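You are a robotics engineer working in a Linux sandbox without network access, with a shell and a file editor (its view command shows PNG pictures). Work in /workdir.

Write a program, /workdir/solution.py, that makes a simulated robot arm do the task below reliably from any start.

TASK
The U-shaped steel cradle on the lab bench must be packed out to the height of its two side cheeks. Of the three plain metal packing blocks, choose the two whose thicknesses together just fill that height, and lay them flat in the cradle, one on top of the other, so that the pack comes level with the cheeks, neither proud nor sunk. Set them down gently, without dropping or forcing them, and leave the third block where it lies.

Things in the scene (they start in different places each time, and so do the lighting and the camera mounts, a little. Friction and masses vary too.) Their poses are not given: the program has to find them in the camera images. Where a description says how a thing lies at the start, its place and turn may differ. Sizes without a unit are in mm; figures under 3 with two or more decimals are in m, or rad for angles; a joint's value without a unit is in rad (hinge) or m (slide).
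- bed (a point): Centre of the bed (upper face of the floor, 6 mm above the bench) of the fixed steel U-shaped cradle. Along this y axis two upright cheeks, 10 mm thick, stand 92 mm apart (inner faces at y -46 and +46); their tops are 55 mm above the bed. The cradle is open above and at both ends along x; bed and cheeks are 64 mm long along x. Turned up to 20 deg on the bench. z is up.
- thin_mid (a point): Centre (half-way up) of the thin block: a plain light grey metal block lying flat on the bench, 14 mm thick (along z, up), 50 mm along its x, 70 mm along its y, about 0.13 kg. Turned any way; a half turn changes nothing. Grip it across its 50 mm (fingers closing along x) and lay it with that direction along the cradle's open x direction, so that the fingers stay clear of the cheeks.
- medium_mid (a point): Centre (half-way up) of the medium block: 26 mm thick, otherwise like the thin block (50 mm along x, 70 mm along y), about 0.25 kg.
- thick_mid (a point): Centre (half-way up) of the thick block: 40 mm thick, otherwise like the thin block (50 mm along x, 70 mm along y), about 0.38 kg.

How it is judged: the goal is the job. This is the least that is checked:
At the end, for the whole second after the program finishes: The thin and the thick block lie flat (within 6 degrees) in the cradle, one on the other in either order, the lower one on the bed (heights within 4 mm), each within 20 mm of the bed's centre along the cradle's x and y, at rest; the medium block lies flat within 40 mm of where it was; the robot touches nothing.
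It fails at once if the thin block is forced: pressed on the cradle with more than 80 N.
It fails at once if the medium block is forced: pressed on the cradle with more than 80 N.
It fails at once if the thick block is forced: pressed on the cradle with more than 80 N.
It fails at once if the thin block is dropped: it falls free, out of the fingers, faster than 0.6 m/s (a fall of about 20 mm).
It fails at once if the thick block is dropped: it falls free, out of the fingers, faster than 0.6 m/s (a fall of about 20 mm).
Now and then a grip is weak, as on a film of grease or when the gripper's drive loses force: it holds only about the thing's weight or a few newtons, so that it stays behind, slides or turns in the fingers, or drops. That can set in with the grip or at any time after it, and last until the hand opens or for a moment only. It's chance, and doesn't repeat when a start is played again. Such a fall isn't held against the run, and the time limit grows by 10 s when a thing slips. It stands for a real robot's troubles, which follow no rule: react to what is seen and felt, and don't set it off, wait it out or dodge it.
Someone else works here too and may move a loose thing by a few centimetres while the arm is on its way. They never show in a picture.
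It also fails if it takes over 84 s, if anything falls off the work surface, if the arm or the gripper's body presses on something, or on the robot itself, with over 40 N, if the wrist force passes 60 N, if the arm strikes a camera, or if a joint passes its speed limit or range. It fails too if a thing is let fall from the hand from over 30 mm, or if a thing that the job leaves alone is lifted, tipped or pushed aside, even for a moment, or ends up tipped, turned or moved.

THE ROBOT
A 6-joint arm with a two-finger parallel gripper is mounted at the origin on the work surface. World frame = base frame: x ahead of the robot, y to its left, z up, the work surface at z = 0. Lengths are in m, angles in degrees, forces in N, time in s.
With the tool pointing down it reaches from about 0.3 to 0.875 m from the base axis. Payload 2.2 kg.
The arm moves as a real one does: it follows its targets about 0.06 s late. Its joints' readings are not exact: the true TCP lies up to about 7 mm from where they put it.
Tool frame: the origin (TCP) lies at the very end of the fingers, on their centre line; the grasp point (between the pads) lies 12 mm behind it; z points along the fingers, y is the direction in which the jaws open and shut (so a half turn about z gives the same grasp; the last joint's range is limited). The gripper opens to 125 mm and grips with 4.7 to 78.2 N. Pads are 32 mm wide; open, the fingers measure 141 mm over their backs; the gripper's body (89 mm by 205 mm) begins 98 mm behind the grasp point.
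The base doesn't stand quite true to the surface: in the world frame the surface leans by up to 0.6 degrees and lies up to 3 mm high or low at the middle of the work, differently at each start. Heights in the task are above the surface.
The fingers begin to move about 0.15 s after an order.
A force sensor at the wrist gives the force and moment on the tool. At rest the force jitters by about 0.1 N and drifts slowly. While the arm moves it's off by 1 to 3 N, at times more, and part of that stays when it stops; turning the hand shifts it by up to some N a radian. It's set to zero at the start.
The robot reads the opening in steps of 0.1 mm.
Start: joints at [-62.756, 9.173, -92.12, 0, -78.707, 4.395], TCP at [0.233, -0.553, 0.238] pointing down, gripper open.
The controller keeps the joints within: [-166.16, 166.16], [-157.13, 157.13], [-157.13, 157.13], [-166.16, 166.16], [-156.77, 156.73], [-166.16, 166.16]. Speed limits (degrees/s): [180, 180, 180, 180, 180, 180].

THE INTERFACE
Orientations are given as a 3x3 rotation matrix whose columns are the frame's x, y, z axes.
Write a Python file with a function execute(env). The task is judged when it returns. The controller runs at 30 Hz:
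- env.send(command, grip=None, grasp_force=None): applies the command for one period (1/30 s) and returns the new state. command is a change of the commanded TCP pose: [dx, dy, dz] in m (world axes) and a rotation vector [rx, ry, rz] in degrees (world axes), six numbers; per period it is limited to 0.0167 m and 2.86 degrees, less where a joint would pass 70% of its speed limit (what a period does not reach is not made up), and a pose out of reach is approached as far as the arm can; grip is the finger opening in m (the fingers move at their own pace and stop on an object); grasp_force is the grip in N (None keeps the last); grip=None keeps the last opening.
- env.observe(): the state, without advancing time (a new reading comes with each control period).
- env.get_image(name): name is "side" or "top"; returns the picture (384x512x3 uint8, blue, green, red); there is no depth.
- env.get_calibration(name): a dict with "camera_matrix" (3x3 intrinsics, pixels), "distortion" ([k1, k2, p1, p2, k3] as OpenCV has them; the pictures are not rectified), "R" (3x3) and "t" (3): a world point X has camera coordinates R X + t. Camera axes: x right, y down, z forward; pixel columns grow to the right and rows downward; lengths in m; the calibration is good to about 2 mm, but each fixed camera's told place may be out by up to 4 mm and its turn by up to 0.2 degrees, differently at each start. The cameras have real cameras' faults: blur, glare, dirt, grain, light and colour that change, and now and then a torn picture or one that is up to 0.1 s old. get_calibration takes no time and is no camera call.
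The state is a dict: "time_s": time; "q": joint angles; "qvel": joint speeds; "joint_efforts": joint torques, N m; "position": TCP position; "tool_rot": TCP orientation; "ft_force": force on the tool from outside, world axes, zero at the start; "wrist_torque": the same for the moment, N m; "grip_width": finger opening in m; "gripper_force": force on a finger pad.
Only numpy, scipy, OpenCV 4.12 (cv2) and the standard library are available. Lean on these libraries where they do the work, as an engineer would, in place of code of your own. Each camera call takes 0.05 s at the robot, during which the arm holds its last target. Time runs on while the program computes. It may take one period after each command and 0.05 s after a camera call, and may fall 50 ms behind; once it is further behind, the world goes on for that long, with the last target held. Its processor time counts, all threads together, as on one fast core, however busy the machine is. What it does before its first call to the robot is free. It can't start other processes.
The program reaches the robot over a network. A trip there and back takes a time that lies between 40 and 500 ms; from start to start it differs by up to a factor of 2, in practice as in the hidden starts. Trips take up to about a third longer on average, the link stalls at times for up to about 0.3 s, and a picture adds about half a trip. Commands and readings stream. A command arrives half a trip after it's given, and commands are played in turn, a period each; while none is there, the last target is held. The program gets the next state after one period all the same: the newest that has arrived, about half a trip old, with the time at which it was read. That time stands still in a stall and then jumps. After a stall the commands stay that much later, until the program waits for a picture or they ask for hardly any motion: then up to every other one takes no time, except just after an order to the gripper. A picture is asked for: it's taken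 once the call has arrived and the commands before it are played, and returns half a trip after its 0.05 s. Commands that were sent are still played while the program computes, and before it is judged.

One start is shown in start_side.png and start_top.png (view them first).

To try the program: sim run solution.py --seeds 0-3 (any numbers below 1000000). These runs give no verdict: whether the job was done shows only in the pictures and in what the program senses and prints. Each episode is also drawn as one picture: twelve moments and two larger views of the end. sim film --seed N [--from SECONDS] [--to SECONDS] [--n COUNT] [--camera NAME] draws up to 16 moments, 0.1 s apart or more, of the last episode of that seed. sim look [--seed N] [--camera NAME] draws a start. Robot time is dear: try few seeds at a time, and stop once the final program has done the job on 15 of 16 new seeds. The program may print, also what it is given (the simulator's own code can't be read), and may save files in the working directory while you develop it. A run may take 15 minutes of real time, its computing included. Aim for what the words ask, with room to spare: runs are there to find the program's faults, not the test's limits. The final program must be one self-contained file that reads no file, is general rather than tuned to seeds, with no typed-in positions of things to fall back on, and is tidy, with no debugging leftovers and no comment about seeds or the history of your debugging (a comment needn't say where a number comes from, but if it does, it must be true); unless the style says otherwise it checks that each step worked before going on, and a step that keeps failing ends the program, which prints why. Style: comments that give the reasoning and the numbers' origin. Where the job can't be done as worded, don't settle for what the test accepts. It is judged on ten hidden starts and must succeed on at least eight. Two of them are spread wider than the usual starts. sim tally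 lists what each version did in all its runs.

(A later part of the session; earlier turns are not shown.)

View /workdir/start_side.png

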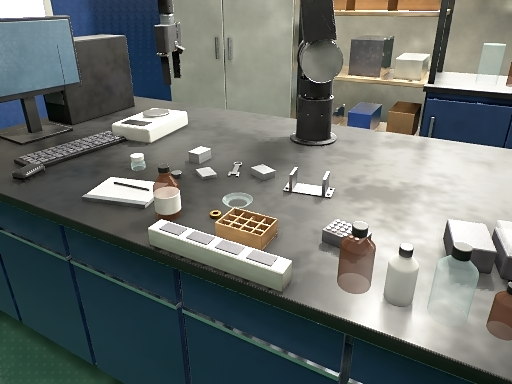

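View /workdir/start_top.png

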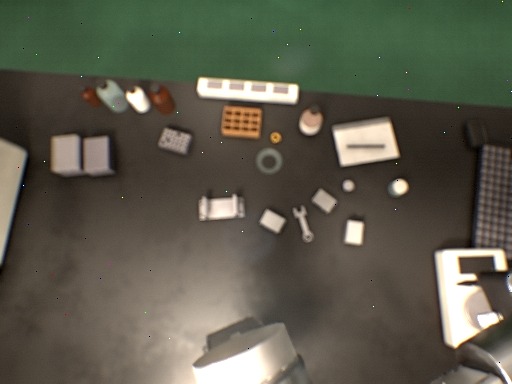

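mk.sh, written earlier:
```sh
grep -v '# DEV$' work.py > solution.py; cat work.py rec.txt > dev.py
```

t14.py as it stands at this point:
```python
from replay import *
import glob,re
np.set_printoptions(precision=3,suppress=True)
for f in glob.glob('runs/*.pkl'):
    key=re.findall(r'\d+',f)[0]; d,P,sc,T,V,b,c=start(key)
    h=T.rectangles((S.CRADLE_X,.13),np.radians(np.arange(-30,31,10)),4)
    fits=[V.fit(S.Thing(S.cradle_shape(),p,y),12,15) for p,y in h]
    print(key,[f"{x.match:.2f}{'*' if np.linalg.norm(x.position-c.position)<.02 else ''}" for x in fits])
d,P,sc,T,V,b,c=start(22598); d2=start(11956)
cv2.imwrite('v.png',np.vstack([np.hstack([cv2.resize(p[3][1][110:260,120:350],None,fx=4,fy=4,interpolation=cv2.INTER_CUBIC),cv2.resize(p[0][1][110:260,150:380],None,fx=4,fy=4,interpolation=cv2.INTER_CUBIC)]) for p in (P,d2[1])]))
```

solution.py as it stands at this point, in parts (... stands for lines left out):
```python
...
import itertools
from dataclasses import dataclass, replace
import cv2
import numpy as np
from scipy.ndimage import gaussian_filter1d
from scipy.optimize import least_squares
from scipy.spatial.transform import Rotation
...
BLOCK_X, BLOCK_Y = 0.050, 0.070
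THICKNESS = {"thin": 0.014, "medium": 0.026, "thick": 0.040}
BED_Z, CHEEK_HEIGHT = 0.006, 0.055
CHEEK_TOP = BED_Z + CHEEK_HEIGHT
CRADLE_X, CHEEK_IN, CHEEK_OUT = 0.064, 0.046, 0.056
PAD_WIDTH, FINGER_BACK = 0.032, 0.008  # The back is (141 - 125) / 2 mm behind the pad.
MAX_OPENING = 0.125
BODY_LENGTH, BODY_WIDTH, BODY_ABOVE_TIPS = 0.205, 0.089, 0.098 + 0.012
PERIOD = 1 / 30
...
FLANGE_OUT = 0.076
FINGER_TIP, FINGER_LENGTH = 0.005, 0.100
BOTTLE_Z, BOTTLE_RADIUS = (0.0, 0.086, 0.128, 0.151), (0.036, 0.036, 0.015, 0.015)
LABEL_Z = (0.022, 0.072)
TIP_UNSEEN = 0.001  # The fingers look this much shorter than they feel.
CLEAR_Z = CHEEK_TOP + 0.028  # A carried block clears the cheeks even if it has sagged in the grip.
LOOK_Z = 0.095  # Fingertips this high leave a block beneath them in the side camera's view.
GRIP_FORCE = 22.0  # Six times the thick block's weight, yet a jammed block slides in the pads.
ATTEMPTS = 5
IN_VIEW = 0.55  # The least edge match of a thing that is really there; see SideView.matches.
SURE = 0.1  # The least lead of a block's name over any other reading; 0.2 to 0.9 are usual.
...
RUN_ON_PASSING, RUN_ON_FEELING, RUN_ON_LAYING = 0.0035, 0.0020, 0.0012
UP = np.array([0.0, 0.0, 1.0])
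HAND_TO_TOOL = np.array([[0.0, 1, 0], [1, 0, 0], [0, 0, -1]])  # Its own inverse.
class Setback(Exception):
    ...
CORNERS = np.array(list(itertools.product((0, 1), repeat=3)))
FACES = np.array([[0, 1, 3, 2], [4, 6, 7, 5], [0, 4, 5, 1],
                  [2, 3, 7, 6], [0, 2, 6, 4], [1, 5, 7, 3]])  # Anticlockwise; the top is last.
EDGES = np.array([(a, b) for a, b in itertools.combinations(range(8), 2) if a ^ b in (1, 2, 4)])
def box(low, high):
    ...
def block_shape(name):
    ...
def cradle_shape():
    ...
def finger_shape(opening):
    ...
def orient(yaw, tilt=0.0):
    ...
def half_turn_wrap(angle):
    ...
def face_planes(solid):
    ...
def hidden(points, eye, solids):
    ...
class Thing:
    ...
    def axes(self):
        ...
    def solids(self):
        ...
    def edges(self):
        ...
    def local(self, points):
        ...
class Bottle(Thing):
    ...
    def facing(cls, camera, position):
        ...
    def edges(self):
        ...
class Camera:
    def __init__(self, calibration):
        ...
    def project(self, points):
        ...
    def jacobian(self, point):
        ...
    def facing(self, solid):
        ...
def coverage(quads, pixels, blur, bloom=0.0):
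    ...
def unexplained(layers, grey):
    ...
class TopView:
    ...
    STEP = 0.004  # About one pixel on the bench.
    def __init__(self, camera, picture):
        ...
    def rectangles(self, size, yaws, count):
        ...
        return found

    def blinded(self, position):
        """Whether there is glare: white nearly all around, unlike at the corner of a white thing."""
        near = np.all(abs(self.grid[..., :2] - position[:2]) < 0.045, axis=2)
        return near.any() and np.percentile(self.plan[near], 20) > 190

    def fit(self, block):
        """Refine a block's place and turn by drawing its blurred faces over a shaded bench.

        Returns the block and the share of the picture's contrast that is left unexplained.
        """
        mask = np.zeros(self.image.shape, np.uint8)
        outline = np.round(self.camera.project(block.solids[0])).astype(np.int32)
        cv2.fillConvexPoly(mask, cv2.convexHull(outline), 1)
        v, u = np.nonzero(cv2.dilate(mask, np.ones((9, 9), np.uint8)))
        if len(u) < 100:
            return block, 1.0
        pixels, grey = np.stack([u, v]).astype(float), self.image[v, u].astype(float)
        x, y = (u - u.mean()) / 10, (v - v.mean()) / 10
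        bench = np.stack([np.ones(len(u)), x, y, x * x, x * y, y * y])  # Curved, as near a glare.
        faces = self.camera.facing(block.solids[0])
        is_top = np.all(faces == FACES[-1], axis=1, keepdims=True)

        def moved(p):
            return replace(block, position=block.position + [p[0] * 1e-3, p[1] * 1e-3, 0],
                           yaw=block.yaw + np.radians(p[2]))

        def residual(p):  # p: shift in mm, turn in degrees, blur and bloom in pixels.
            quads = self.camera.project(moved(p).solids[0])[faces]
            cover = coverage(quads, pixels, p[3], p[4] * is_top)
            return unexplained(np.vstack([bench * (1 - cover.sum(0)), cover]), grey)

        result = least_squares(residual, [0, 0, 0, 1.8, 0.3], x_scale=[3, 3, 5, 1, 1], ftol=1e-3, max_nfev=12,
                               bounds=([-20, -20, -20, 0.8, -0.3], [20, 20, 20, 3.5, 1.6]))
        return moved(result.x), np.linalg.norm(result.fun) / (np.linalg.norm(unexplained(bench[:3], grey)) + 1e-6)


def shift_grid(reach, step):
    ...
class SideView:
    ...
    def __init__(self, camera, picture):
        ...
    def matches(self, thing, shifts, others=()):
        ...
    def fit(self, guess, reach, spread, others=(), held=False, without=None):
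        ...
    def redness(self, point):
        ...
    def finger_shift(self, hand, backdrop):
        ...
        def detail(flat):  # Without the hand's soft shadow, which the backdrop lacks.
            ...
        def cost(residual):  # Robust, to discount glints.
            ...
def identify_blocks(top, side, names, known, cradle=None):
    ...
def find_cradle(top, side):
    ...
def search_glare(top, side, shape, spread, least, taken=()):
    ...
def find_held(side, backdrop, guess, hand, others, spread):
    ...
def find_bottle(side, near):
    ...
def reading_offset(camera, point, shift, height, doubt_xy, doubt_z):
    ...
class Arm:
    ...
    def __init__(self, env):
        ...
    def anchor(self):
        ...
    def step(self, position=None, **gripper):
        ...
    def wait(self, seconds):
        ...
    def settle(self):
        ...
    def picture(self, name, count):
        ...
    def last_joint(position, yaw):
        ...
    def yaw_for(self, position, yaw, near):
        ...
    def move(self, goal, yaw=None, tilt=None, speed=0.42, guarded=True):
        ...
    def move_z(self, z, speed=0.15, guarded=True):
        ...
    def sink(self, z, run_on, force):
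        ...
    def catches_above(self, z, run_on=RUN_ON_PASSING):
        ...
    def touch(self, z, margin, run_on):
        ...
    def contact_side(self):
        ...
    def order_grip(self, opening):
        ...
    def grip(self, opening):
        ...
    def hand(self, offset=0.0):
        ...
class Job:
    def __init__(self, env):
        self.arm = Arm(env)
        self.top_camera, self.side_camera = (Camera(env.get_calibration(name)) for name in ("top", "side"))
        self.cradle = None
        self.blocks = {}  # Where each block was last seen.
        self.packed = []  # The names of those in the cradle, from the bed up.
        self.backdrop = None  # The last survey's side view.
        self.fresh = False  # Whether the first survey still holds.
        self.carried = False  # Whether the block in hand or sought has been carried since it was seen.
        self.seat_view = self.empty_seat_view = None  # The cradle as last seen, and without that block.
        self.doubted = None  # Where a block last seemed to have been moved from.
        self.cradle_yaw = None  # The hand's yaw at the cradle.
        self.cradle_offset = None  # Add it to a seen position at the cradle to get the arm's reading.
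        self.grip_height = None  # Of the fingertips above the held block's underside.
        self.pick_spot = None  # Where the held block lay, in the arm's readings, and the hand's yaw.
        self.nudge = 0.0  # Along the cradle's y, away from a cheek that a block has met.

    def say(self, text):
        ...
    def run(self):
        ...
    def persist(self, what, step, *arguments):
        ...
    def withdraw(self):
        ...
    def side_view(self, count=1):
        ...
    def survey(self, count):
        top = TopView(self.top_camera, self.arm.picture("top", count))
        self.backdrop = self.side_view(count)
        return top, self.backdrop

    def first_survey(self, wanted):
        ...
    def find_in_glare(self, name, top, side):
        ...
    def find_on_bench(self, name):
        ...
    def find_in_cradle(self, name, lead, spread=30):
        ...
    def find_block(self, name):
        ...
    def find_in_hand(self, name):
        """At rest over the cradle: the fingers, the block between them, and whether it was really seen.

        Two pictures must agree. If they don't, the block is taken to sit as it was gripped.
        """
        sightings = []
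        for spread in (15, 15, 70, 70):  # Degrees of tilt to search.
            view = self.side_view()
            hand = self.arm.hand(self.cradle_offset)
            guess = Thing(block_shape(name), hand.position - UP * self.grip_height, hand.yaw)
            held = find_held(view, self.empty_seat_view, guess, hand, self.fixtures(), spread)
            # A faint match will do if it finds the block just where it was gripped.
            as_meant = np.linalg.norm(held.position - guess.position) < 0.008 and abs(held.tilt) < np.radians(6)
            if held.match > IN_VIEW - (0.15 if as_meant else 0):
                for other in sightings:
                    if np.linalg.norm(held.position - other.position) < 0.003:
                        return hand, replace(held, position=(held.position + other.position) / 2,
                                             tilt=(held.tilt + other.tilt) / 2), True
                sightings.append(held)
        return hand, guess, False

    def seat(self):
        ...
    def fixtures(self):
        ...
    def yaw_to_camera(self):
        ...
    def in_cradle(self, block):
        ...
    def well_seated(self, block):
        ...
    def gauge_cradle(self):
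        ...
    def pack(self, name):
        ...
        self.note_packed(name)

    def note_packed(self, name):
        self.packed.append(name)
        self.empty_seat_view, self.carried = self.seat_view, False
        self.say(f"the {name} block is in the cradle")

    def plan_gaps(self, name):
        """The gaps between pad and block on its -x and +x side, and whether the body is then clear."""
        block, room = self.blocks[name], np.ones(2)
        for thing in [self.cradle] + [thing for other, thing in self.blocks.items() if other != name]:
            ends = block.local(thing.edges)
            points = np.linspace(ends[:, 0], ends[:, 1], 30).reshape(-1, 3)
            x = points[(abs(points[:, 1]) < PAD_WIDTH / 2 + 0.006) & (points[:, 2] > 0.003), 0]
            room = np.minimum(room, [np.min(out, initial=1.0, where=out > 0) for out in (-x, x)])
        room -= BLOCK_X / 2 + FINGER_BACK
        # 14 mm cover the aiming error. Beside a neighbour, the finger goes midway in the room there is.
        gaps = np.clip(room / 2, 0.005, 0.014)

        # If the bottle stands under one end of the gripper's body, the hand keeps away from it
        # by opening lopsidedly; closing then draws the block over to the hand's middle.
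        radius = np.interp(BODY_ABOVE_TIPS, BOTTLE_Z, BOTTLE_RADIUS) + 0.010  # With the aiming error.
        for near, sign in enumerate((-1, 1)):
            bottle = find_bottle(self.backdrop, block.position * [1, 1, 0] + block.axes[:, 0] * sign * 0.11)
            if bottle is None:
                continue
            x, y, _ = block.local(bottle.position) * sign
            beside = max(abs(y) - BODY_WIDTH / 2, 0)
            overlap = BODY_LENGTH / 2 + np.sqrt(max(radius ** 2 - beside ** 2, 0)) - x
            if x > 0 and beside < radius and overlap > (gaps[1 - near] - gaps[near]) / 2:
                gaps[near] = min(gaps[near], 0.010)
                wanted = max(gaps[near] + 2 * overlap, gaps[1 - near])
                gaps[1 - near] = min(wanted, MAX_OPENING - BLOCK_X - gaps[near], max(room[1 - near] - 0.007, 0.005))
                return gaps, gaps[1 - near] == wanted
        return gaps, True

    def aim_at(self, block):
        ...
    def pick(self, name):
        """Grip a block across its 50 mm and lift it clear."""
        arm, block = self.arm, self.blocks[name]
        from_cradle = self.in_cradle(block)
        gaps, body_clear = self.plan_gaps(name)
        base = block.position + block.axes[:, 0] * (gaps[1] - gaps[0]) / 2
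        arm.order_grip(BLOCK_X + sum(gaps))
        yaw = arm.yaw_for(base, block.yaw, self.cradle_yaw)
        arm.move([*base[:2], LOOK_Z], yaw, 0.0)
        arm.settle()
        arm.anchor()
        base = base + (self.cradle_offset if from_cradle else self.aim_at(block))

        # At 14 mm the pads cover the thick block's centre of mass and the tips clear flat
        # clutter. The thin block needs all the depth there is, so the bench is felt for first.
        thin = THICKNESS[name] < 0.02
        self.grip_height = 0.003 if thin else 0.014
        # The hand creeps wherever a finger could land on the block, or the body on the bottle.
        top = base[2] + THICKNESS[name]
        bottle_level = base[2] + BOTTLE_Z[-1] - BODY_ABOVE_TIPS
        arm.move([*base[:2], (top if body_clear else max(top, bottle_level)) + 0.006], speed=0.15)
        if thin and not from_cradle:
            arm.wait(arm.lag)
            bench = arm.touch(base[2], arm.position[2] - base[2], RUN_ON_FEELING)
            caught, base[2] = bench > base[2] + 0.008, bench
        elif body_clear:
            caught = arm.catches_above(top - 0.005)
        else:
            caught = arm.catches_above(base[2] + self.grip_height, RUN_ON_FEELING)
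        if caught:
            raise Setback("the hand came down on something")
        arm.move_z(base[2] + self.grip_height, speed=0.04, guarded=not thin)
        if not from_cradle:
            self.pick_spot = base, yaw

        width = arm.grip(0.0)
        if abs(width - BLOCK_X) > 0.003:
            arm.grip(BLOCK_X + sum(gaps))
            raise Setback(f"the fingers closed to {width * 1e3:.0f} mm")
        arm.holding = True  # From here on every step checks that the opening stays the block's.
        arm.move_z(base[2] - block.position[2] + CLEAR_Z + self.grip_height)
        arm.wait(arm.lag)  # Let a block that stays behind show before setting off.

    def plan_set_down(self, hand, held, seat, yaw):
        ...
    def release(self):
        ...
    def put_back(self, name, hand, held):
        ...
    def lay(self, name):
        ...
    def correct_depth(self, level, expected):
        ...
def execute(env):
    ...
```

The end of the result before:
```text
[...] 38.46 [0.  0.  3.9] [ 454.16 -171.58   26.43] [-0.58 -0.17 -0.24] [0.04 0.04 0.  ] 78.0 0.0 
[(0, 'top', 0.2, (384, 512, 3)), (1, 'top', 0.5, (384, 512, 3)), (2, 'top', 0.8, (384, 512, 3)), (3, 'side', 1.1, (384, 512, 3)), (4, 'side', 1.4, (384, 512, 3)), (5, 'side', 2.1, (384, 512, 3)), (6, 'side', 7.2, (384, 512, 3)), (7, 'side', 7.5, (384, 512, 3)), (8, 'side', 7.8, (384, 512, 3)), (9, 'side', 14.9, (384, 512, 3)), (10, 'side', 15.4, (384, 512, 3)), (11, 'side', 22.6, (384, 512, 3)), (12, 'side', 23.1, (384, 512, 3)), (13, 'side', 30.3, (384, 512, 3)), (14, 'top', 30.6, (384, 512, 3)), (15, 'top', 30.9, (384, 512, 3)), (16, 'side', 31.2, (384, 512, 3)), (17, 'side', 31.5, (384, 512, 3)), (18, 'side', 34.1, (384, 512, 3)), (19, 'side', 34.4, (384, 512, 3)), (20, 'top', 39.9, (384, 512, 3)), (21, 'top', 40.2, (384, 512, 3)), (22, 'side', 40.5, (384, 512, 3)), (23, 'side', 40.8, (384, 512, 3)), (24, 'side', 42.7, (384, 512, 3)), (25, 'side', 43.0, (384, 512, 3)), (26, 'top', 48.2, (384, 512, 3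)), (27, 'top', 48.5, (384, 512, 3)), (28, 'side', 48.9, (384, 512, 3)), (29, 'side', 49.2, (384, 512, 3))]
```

```bash
cd /workdir && cat > t30.py <<'E'
import pickle,cv2,numpy as np
import solution as S, replay as R
d=pickle.load(open('runs/r33769.pkl','rb'));P=d['pics']
tc,sc=S.Camera(d['cal']['top']),S.Camera(d['cal']['side'])
T=S.TopView(tc,np.mean([P[14][1],P[15][1]],0,dtype='f4')); V=S.SideView(sc,np.mean([P[16][1],P[17][1]],0,dtype='f4'))
b=S.Thing(S.block_shape('thin'),np.array([.46,-.176,0]),np.radians(91))
sc.matrix[:2,2]+=[-1.5,.5]
h=S.Thing(S.finger_shape(.078),b.position,b.yaw)
a=R.overlay(T,[(b,0)],b.position,z=12,r=(32,30))
c=R.overlay(V,[(b,0)],b.position,z=8,r=(60,45))
cv2.imwrite('v.png',np.hstack([a,c]))
E
python3 t30.py
```

View /workdir/v.png

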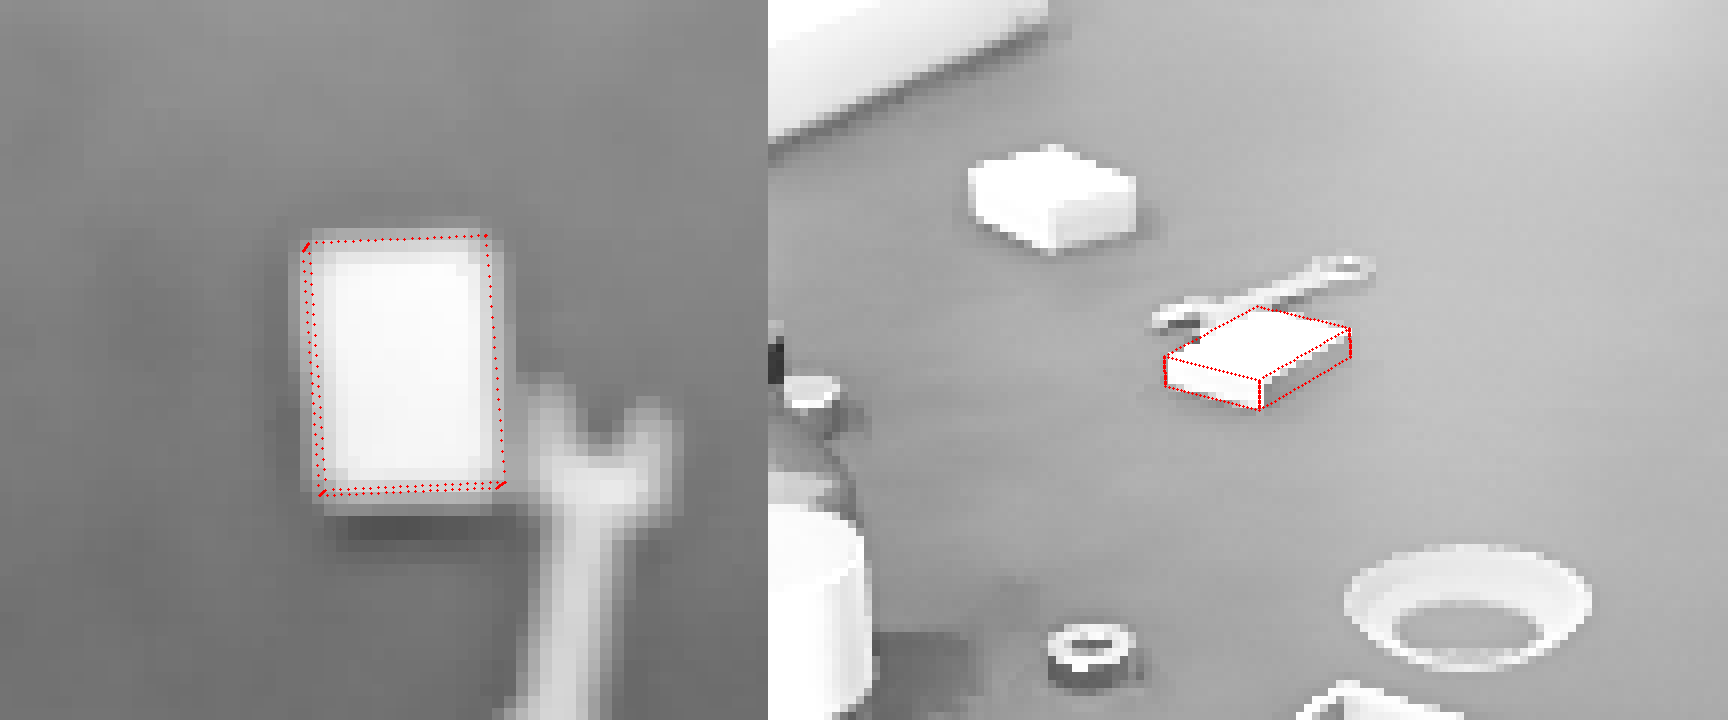

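```bash
cd /workdir && cp work.py work_v7a.py && python3 - <<'E'
s=open('work.py').read()
def rep(a,b):
    global s
    assert s.count(a)==1,(s.count(a),a)
    s=s.replace(a,b)
rep('''    def fit(self, block):
        """Refine a block's place''','''    def clutter(self, block):
        """Points just above the bench, beside a block's long faces, where something else shows bright."""
        x, y = np.mgrid[-0.066:0.067:0.003, -0.06:0.061:0.003].reshape(2, -1)
        points = np.column_stack([x, y, np.full(len(x), 0.007)]) @ block.axes.T + block.position
        pixels = self.camera.project(points).astype(np.float32)
        grey = cv2.remap(self.image, pixels[None], None, cv2.INTER_LINEAR, borderMode=cv2.BORDER_REPLICATE)[0]
        outline = cv2.convexHull(self.camera.project(block.solids[0]).astype(np.float32))
        inside = np.array([cv2.pointPolygonTest(outline, pixel, True) for pixel in pixels.tolist()])
        beside = inside < -2.5  # The block's own blur reaches about two pixels.
        # The bench's shade is a slope, fitted twice so that the clutter itself is left out of it.
        slope, bare = np.column_stack([x, y, np.ones(len(x))]), beside
        for _ in range(2):
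            excess = grey - slope @ np.linalg.lstsq(slope[bare], grey[bare], rcond=None)[0]
            bare = beside & (excess < np.percentile(excess[beside], 70))
        return points[beside & (excess > max(0.35 * np.median(excess[inside > 0]), 25))]

    def fit(self, block):
        """Refine a block's place''')
open('work.py','w').write(s)
E
sh mk.sh; ls runs | wc -l
cat > t31.py <<'E'
import pickle,cv2,numpy as np,glob,time
import solution as S, replay as R
tiles=[];seen=set();n=0
for f in sorted(glob.glob('runs/*.pkl')):
    d=pickle.load(open(f,'rb'));P=d['pics']
    k=tuple(np.round(d['cal']['top']['t'],4))
    if k in seen: continue
    tc,sc=S.Camera(d['cal']['top']),S.Camera(d['cal']['side'])
    tops=[i for i,p in enumerate(P) if p[0]=='top']
    if not tops or P[0][1].ndim!=3: continue
    seen.add(k)
    for i in [0]+[i for i in tops if i>5 and P[i-1][0]=='side'][:1]:
        t=[];j=i
        while P[j][0]=='top': t.append(P[j][1]); j+=1
        T=S.TopView(tc,np.mean(t,0,dtype='f4')); V=S.SideView(sc,P[j][1].astype('f4'))
        b,m,sh=S.identify_blocks(T,V,list(S.THICKNESS) if i==0 else ['thin','medium'],{})
        for name,bl in b.items():
            t0=time.time();c=T.clutter(bl);n+=1
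            l=bl.local(c) if len(c) else np.zeros((0,3))
            near=(abs(l[:,1])<.022)&(abs(l[:,0])<.061)
            if near.any():
                print(f,i,name,near.sum(),np.abs(l[near,0]).min().round(3),round(time.time()-t0,3))
                z=5;r=(24,24);u,v=tc.project(bl.position);x,y=int(u)-r[0],int(v)-r[1]
                im=R.overlay(T,[],bl.position,z=z,r=r)
                for p in tc.project(c)-[x,y]: cv2.circle(im,tuple(int(q) for q in (p+.5)*z),1,(0,0,255),-1)
                tiles.append(im)
print(n,len(seen))
while len(tiles)%6: tiles.append(tiles[0]*0)
cv2.imwrite('v.png',np.vstack([np.hstack(tiles[i:i+6]) for i in range(0,len(tiles),6)]))
E
python3 t31.py
```

View /workdir/v.png

```text
23
runs/r1393.pkl 0 thick 1 0.06 0.002
runs/r29802.pkl 0 medium 4 0.06 0.002
runs/r29802.pkl 0 thick 6 0.057 0.002
runs/r30763.pkl 0 thick 4 0.06 0.002
runs/r33769.pkl 0 thin 7 0.057 0.003
runs/r33769.pkl 14 thin 10 0.036 0.002
runs/r36495.pkl 0 medium 2 0.06 0.002
runs/r40939.pkl 0 thin 12 0.054 0.002
runs/r40939.pkl 0 medium 3 0.06 0.002
runs/r62349.pkl 8 medium 1 0.06 0.002
115 23
```

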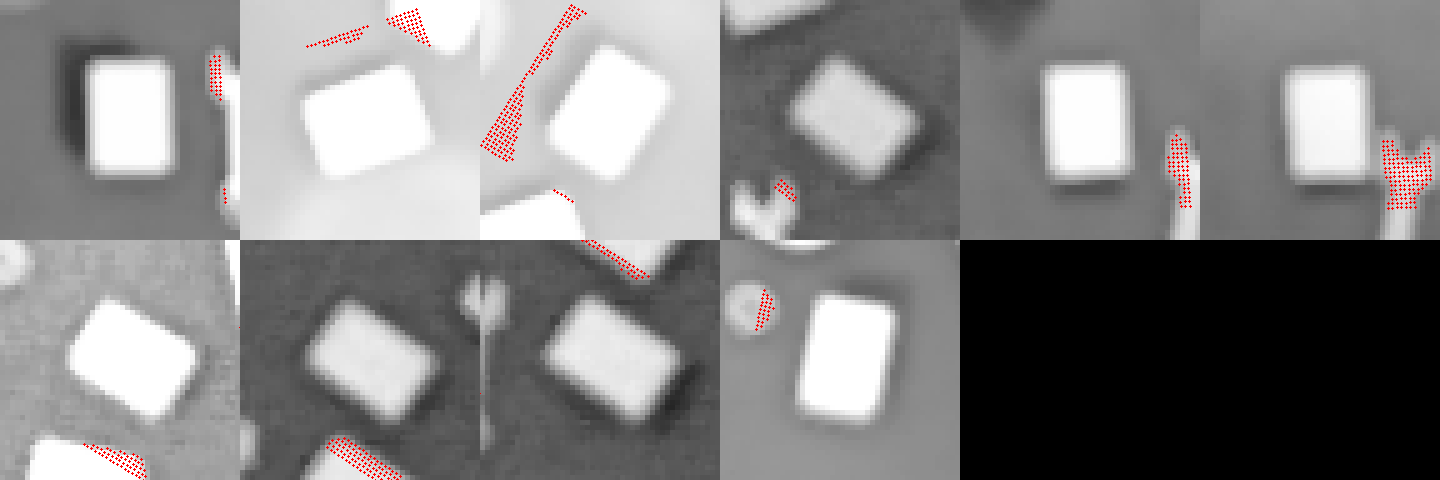

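```bash
cd /workdir && python3 - <<'E'
s=open('work.py').read()
def rep(a,b):
    global s
    assert s.count(a)==1,(s.count(a),a)
    s=s.replace(a,b)
rep('''        self.backdrop = None  # The last survey's side view.
''','''        self.top_view = self.backdrop = None  # The last survey's top and side view.
''')
rep('''        self.grip_height = None  # Of the fingertips above the held block's underside.
''','''        self.grip_height = None  # Of the fingertips above the held block's underside.
        self.grip_aside = None  # Of the fingertips from its middle, along the hand's y.
''')
rep('''        top = TopView(self.top_camera, self.arm.picture("top", count))
        self.backdrop = self.side_view(count)
        return top, self.backdrop
''','''        self.top_view = TopView(self.top_camera, self.arm.picture("top", count))
        self.backdrop = self.side_view(count)
        return self.top_view, self.backdrop
''')
rep('''            guess = Thing(block_shape(name), hand.position - UP * self.grip_height, hand.yaw)
''','''            grip = orient(hand.yaw) @ [0, self.grip_aside, self.grip_height]
            guess = Thing(block_shape(name), hand.position - grip, hand.yaw)
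''')
a=s.index('    def plan_gaps'); b=s.index('        # 14 mm cover the aiming error.')
s=s[:a]+'''    def find_room(self, name):
        """Where along its y to grip a block, and the room that the fingers then have on its -x and +x side."""
        block = self.blocks[name]
        neighbours = [self.cradle] + [thing for other, thing in self.blocks.items() if other != name]
        ends = np.concatenate([thing.edges for thing in neighbours])
        known = np.linspace(ends[:, 0], ends[:, 1], 30).reshape(-1, 3)
        everything = known if self.in_cradle(block) else np.vstack([known, self.top_view.clutter(block)])
        # The most central grip that leaves a finger 6 mm to either side. If there is none, the
        # clutter may yet be flat enough to grip above, which the hand will feel.
        for points, aside in [(everything, y) for y in (0, -0.007, 0.007, -0.014, 0.014)] + [(known, 0)]:
            x, y, z = block.local(points).T
            x = x[(abs(y - aside) < PAD_WIDTH / 2 + 0.006) & (z > 0.003)]
            room = np.array([np.min(out, initial=1.0, where=out > 0) for out in (-x, x)]) - BLOCK_X / 2 - FINGER_BACK
            if room.min() > 0.012:
                break
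        return aside, room

    def plan_gaps(self, block, room):
        """The gaps between pad and block on its -x and +x side, and whether the body is then clear."""
'''+s[b:]
rep('''        gaps, body_clear = self.plan_gaps(name)
        self.say(f"  gaps {gaps * 1e3} {body_clear}")  # DEV
        base = block.position + block.axes[:, 0] * (gaps[1] - gaps[0]) / 2
        arm.order_grip(BLOCK_X + sum(gaps))
        yaw = arm.yaw_for(base, block.yaw, self.cradle_yaw)
''','''        aside, room = self.find_room(name)
        gaps, body_clear = self.plan_gaps(replace(block, position=block.position + block.axes[:, 1] * aside), room)
        self.say(f"  gaps {gaps * 1e3} {aside} {body_clear}")  # DEV
        base = block.position + block.axes @ [(gaps[1] - gaps[0]) / 2, aside, 0]
        arm.order_grip(BLOCK_X + sum(gaps))
        yaw = arm.yaw_for(base, block.yaw, self.cradle_yaw)
        self.grip_aside = aside * np.cos(yaw - block.yaw)  # The hand may be a half turn from the block.
''')
rep('''            bench = arm.touch(base[2], arm.position[2] - base[2], RUN_ON_FEELING)
            self.say(f"  bench {(bench - base[2]) * 1e3:.1f}")  # DEV
            caught, base[2] = bench > base[2] + 0.008, bench
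''','''            felt = arm.touch(base[2], arm.position[2] - base[2], RUN_ON_FEELING)
            self.say(f"  bench {(felt - base[2]) * 1e3:.1f}")  # DEV
            # A finger may have found flat clutter instead (the wrench felt 8 mm high). The tips
            # then stay 1 mm above that, as long as some of the block is left for them to grip.
            caught = felt > top - 0.003
            base[2] = min(felt, base[2] + 0.002)
            self.grip_height = max(self.grip_height, felt + 0.001 - base[2])
''')
rep('''            self.pick_spot = base, yaw
''','''            self.pick_spot = base - block.axes[:, 1] * aside, yaw
''')
open('work.py','w').write(s)
E
sh mk.sh; awk 'length>120' solution.py; sim run dev.py --seeds 205 2>&1 | tail -32
```

```text
seed 205: ran (51.96 s, 1.95 s of it while the program computed)
  peaks (forces smoothed over 0.04 s; joint_speed as a share of its limit): {'wrist_N': 15.63, 'joint_speed': 0.39}; upsets: ['thin was moved 21 mm at 4.3 s']
  printed:
    key 33769
      2.1 s  {'thin': (array([ 0.461, -0.155,  0.   ]), 91, 0.33), 'medium': (array([ 0.358, -0.376,  0.   ]), 162, 0.42), 'thick': (array([ 0.593, -0.095,  0.   ]), 133, 0.41)} [-1.5  0.5] lag 0.32
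      2.1 s  cradle [0.505 0.299 0.   ] -12.0 0.71
       fingers [-1.5  -0.75] 1160 5.2
     11.8 s    offset [-0.383  4.084 -1.301] -> [-4.311  3.06  -3.113]
       bottle [ 0.816 -0.122  0.   ] 0.63
     12.5 s    gaps [14. 14.] 0 True
       fingers [-1.25 -0.75] 241 10.9
     15.3 s    hover 0.88 0.91 [1.909 0.435 0.   ] -1.0
     22.3 s    held [  0.      0.006 -14.   ] tilt 0.0 match 0.99
     22.8 s    held [  0.   0. -14.] tilt 0.0 match 0.99
     28.2 s    level 0.0
     30.1 s    in cradle thick [-4.162 -0.07   6.   ] -1.0 0.87 was 0.38
     30.1 s  the thick block is in the cradle
     31.4 s  {'thin': (array([ 0.46 , -0.176,  0.   ]), 91, 0.51), 'medium': (array([ 0.358, -0.376,  0.   ]), 162, 0.75)}
     31.4 s    gaps [14. 14.] -0.014 True
       fingers [-0.5 -1. ] 643 14.1
     34.3 s    hover 0.78 0.69 [2.279 4.902 0.   ] 1.0
     39.0 s    bench 1.1
     43.7 s    held [  0.    -12.19   -0.493] tilt 5.0 match 0.75
     44.2 s    held [ -0.    -14.459  -1.548] tilt 3.0 match 0.76
     48.4 s    level 1.1
     50.5 s    in cradle thin [-2.288 -2.191 46.   ] 0.0 0.56 was 0.20
     50.5 s  the thin block is in the cradle
     50.5 s  done: both blocks lie in the cradle
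seed 205 drawn, picture: /workdir/pics/film_63_205.png
1 run
```

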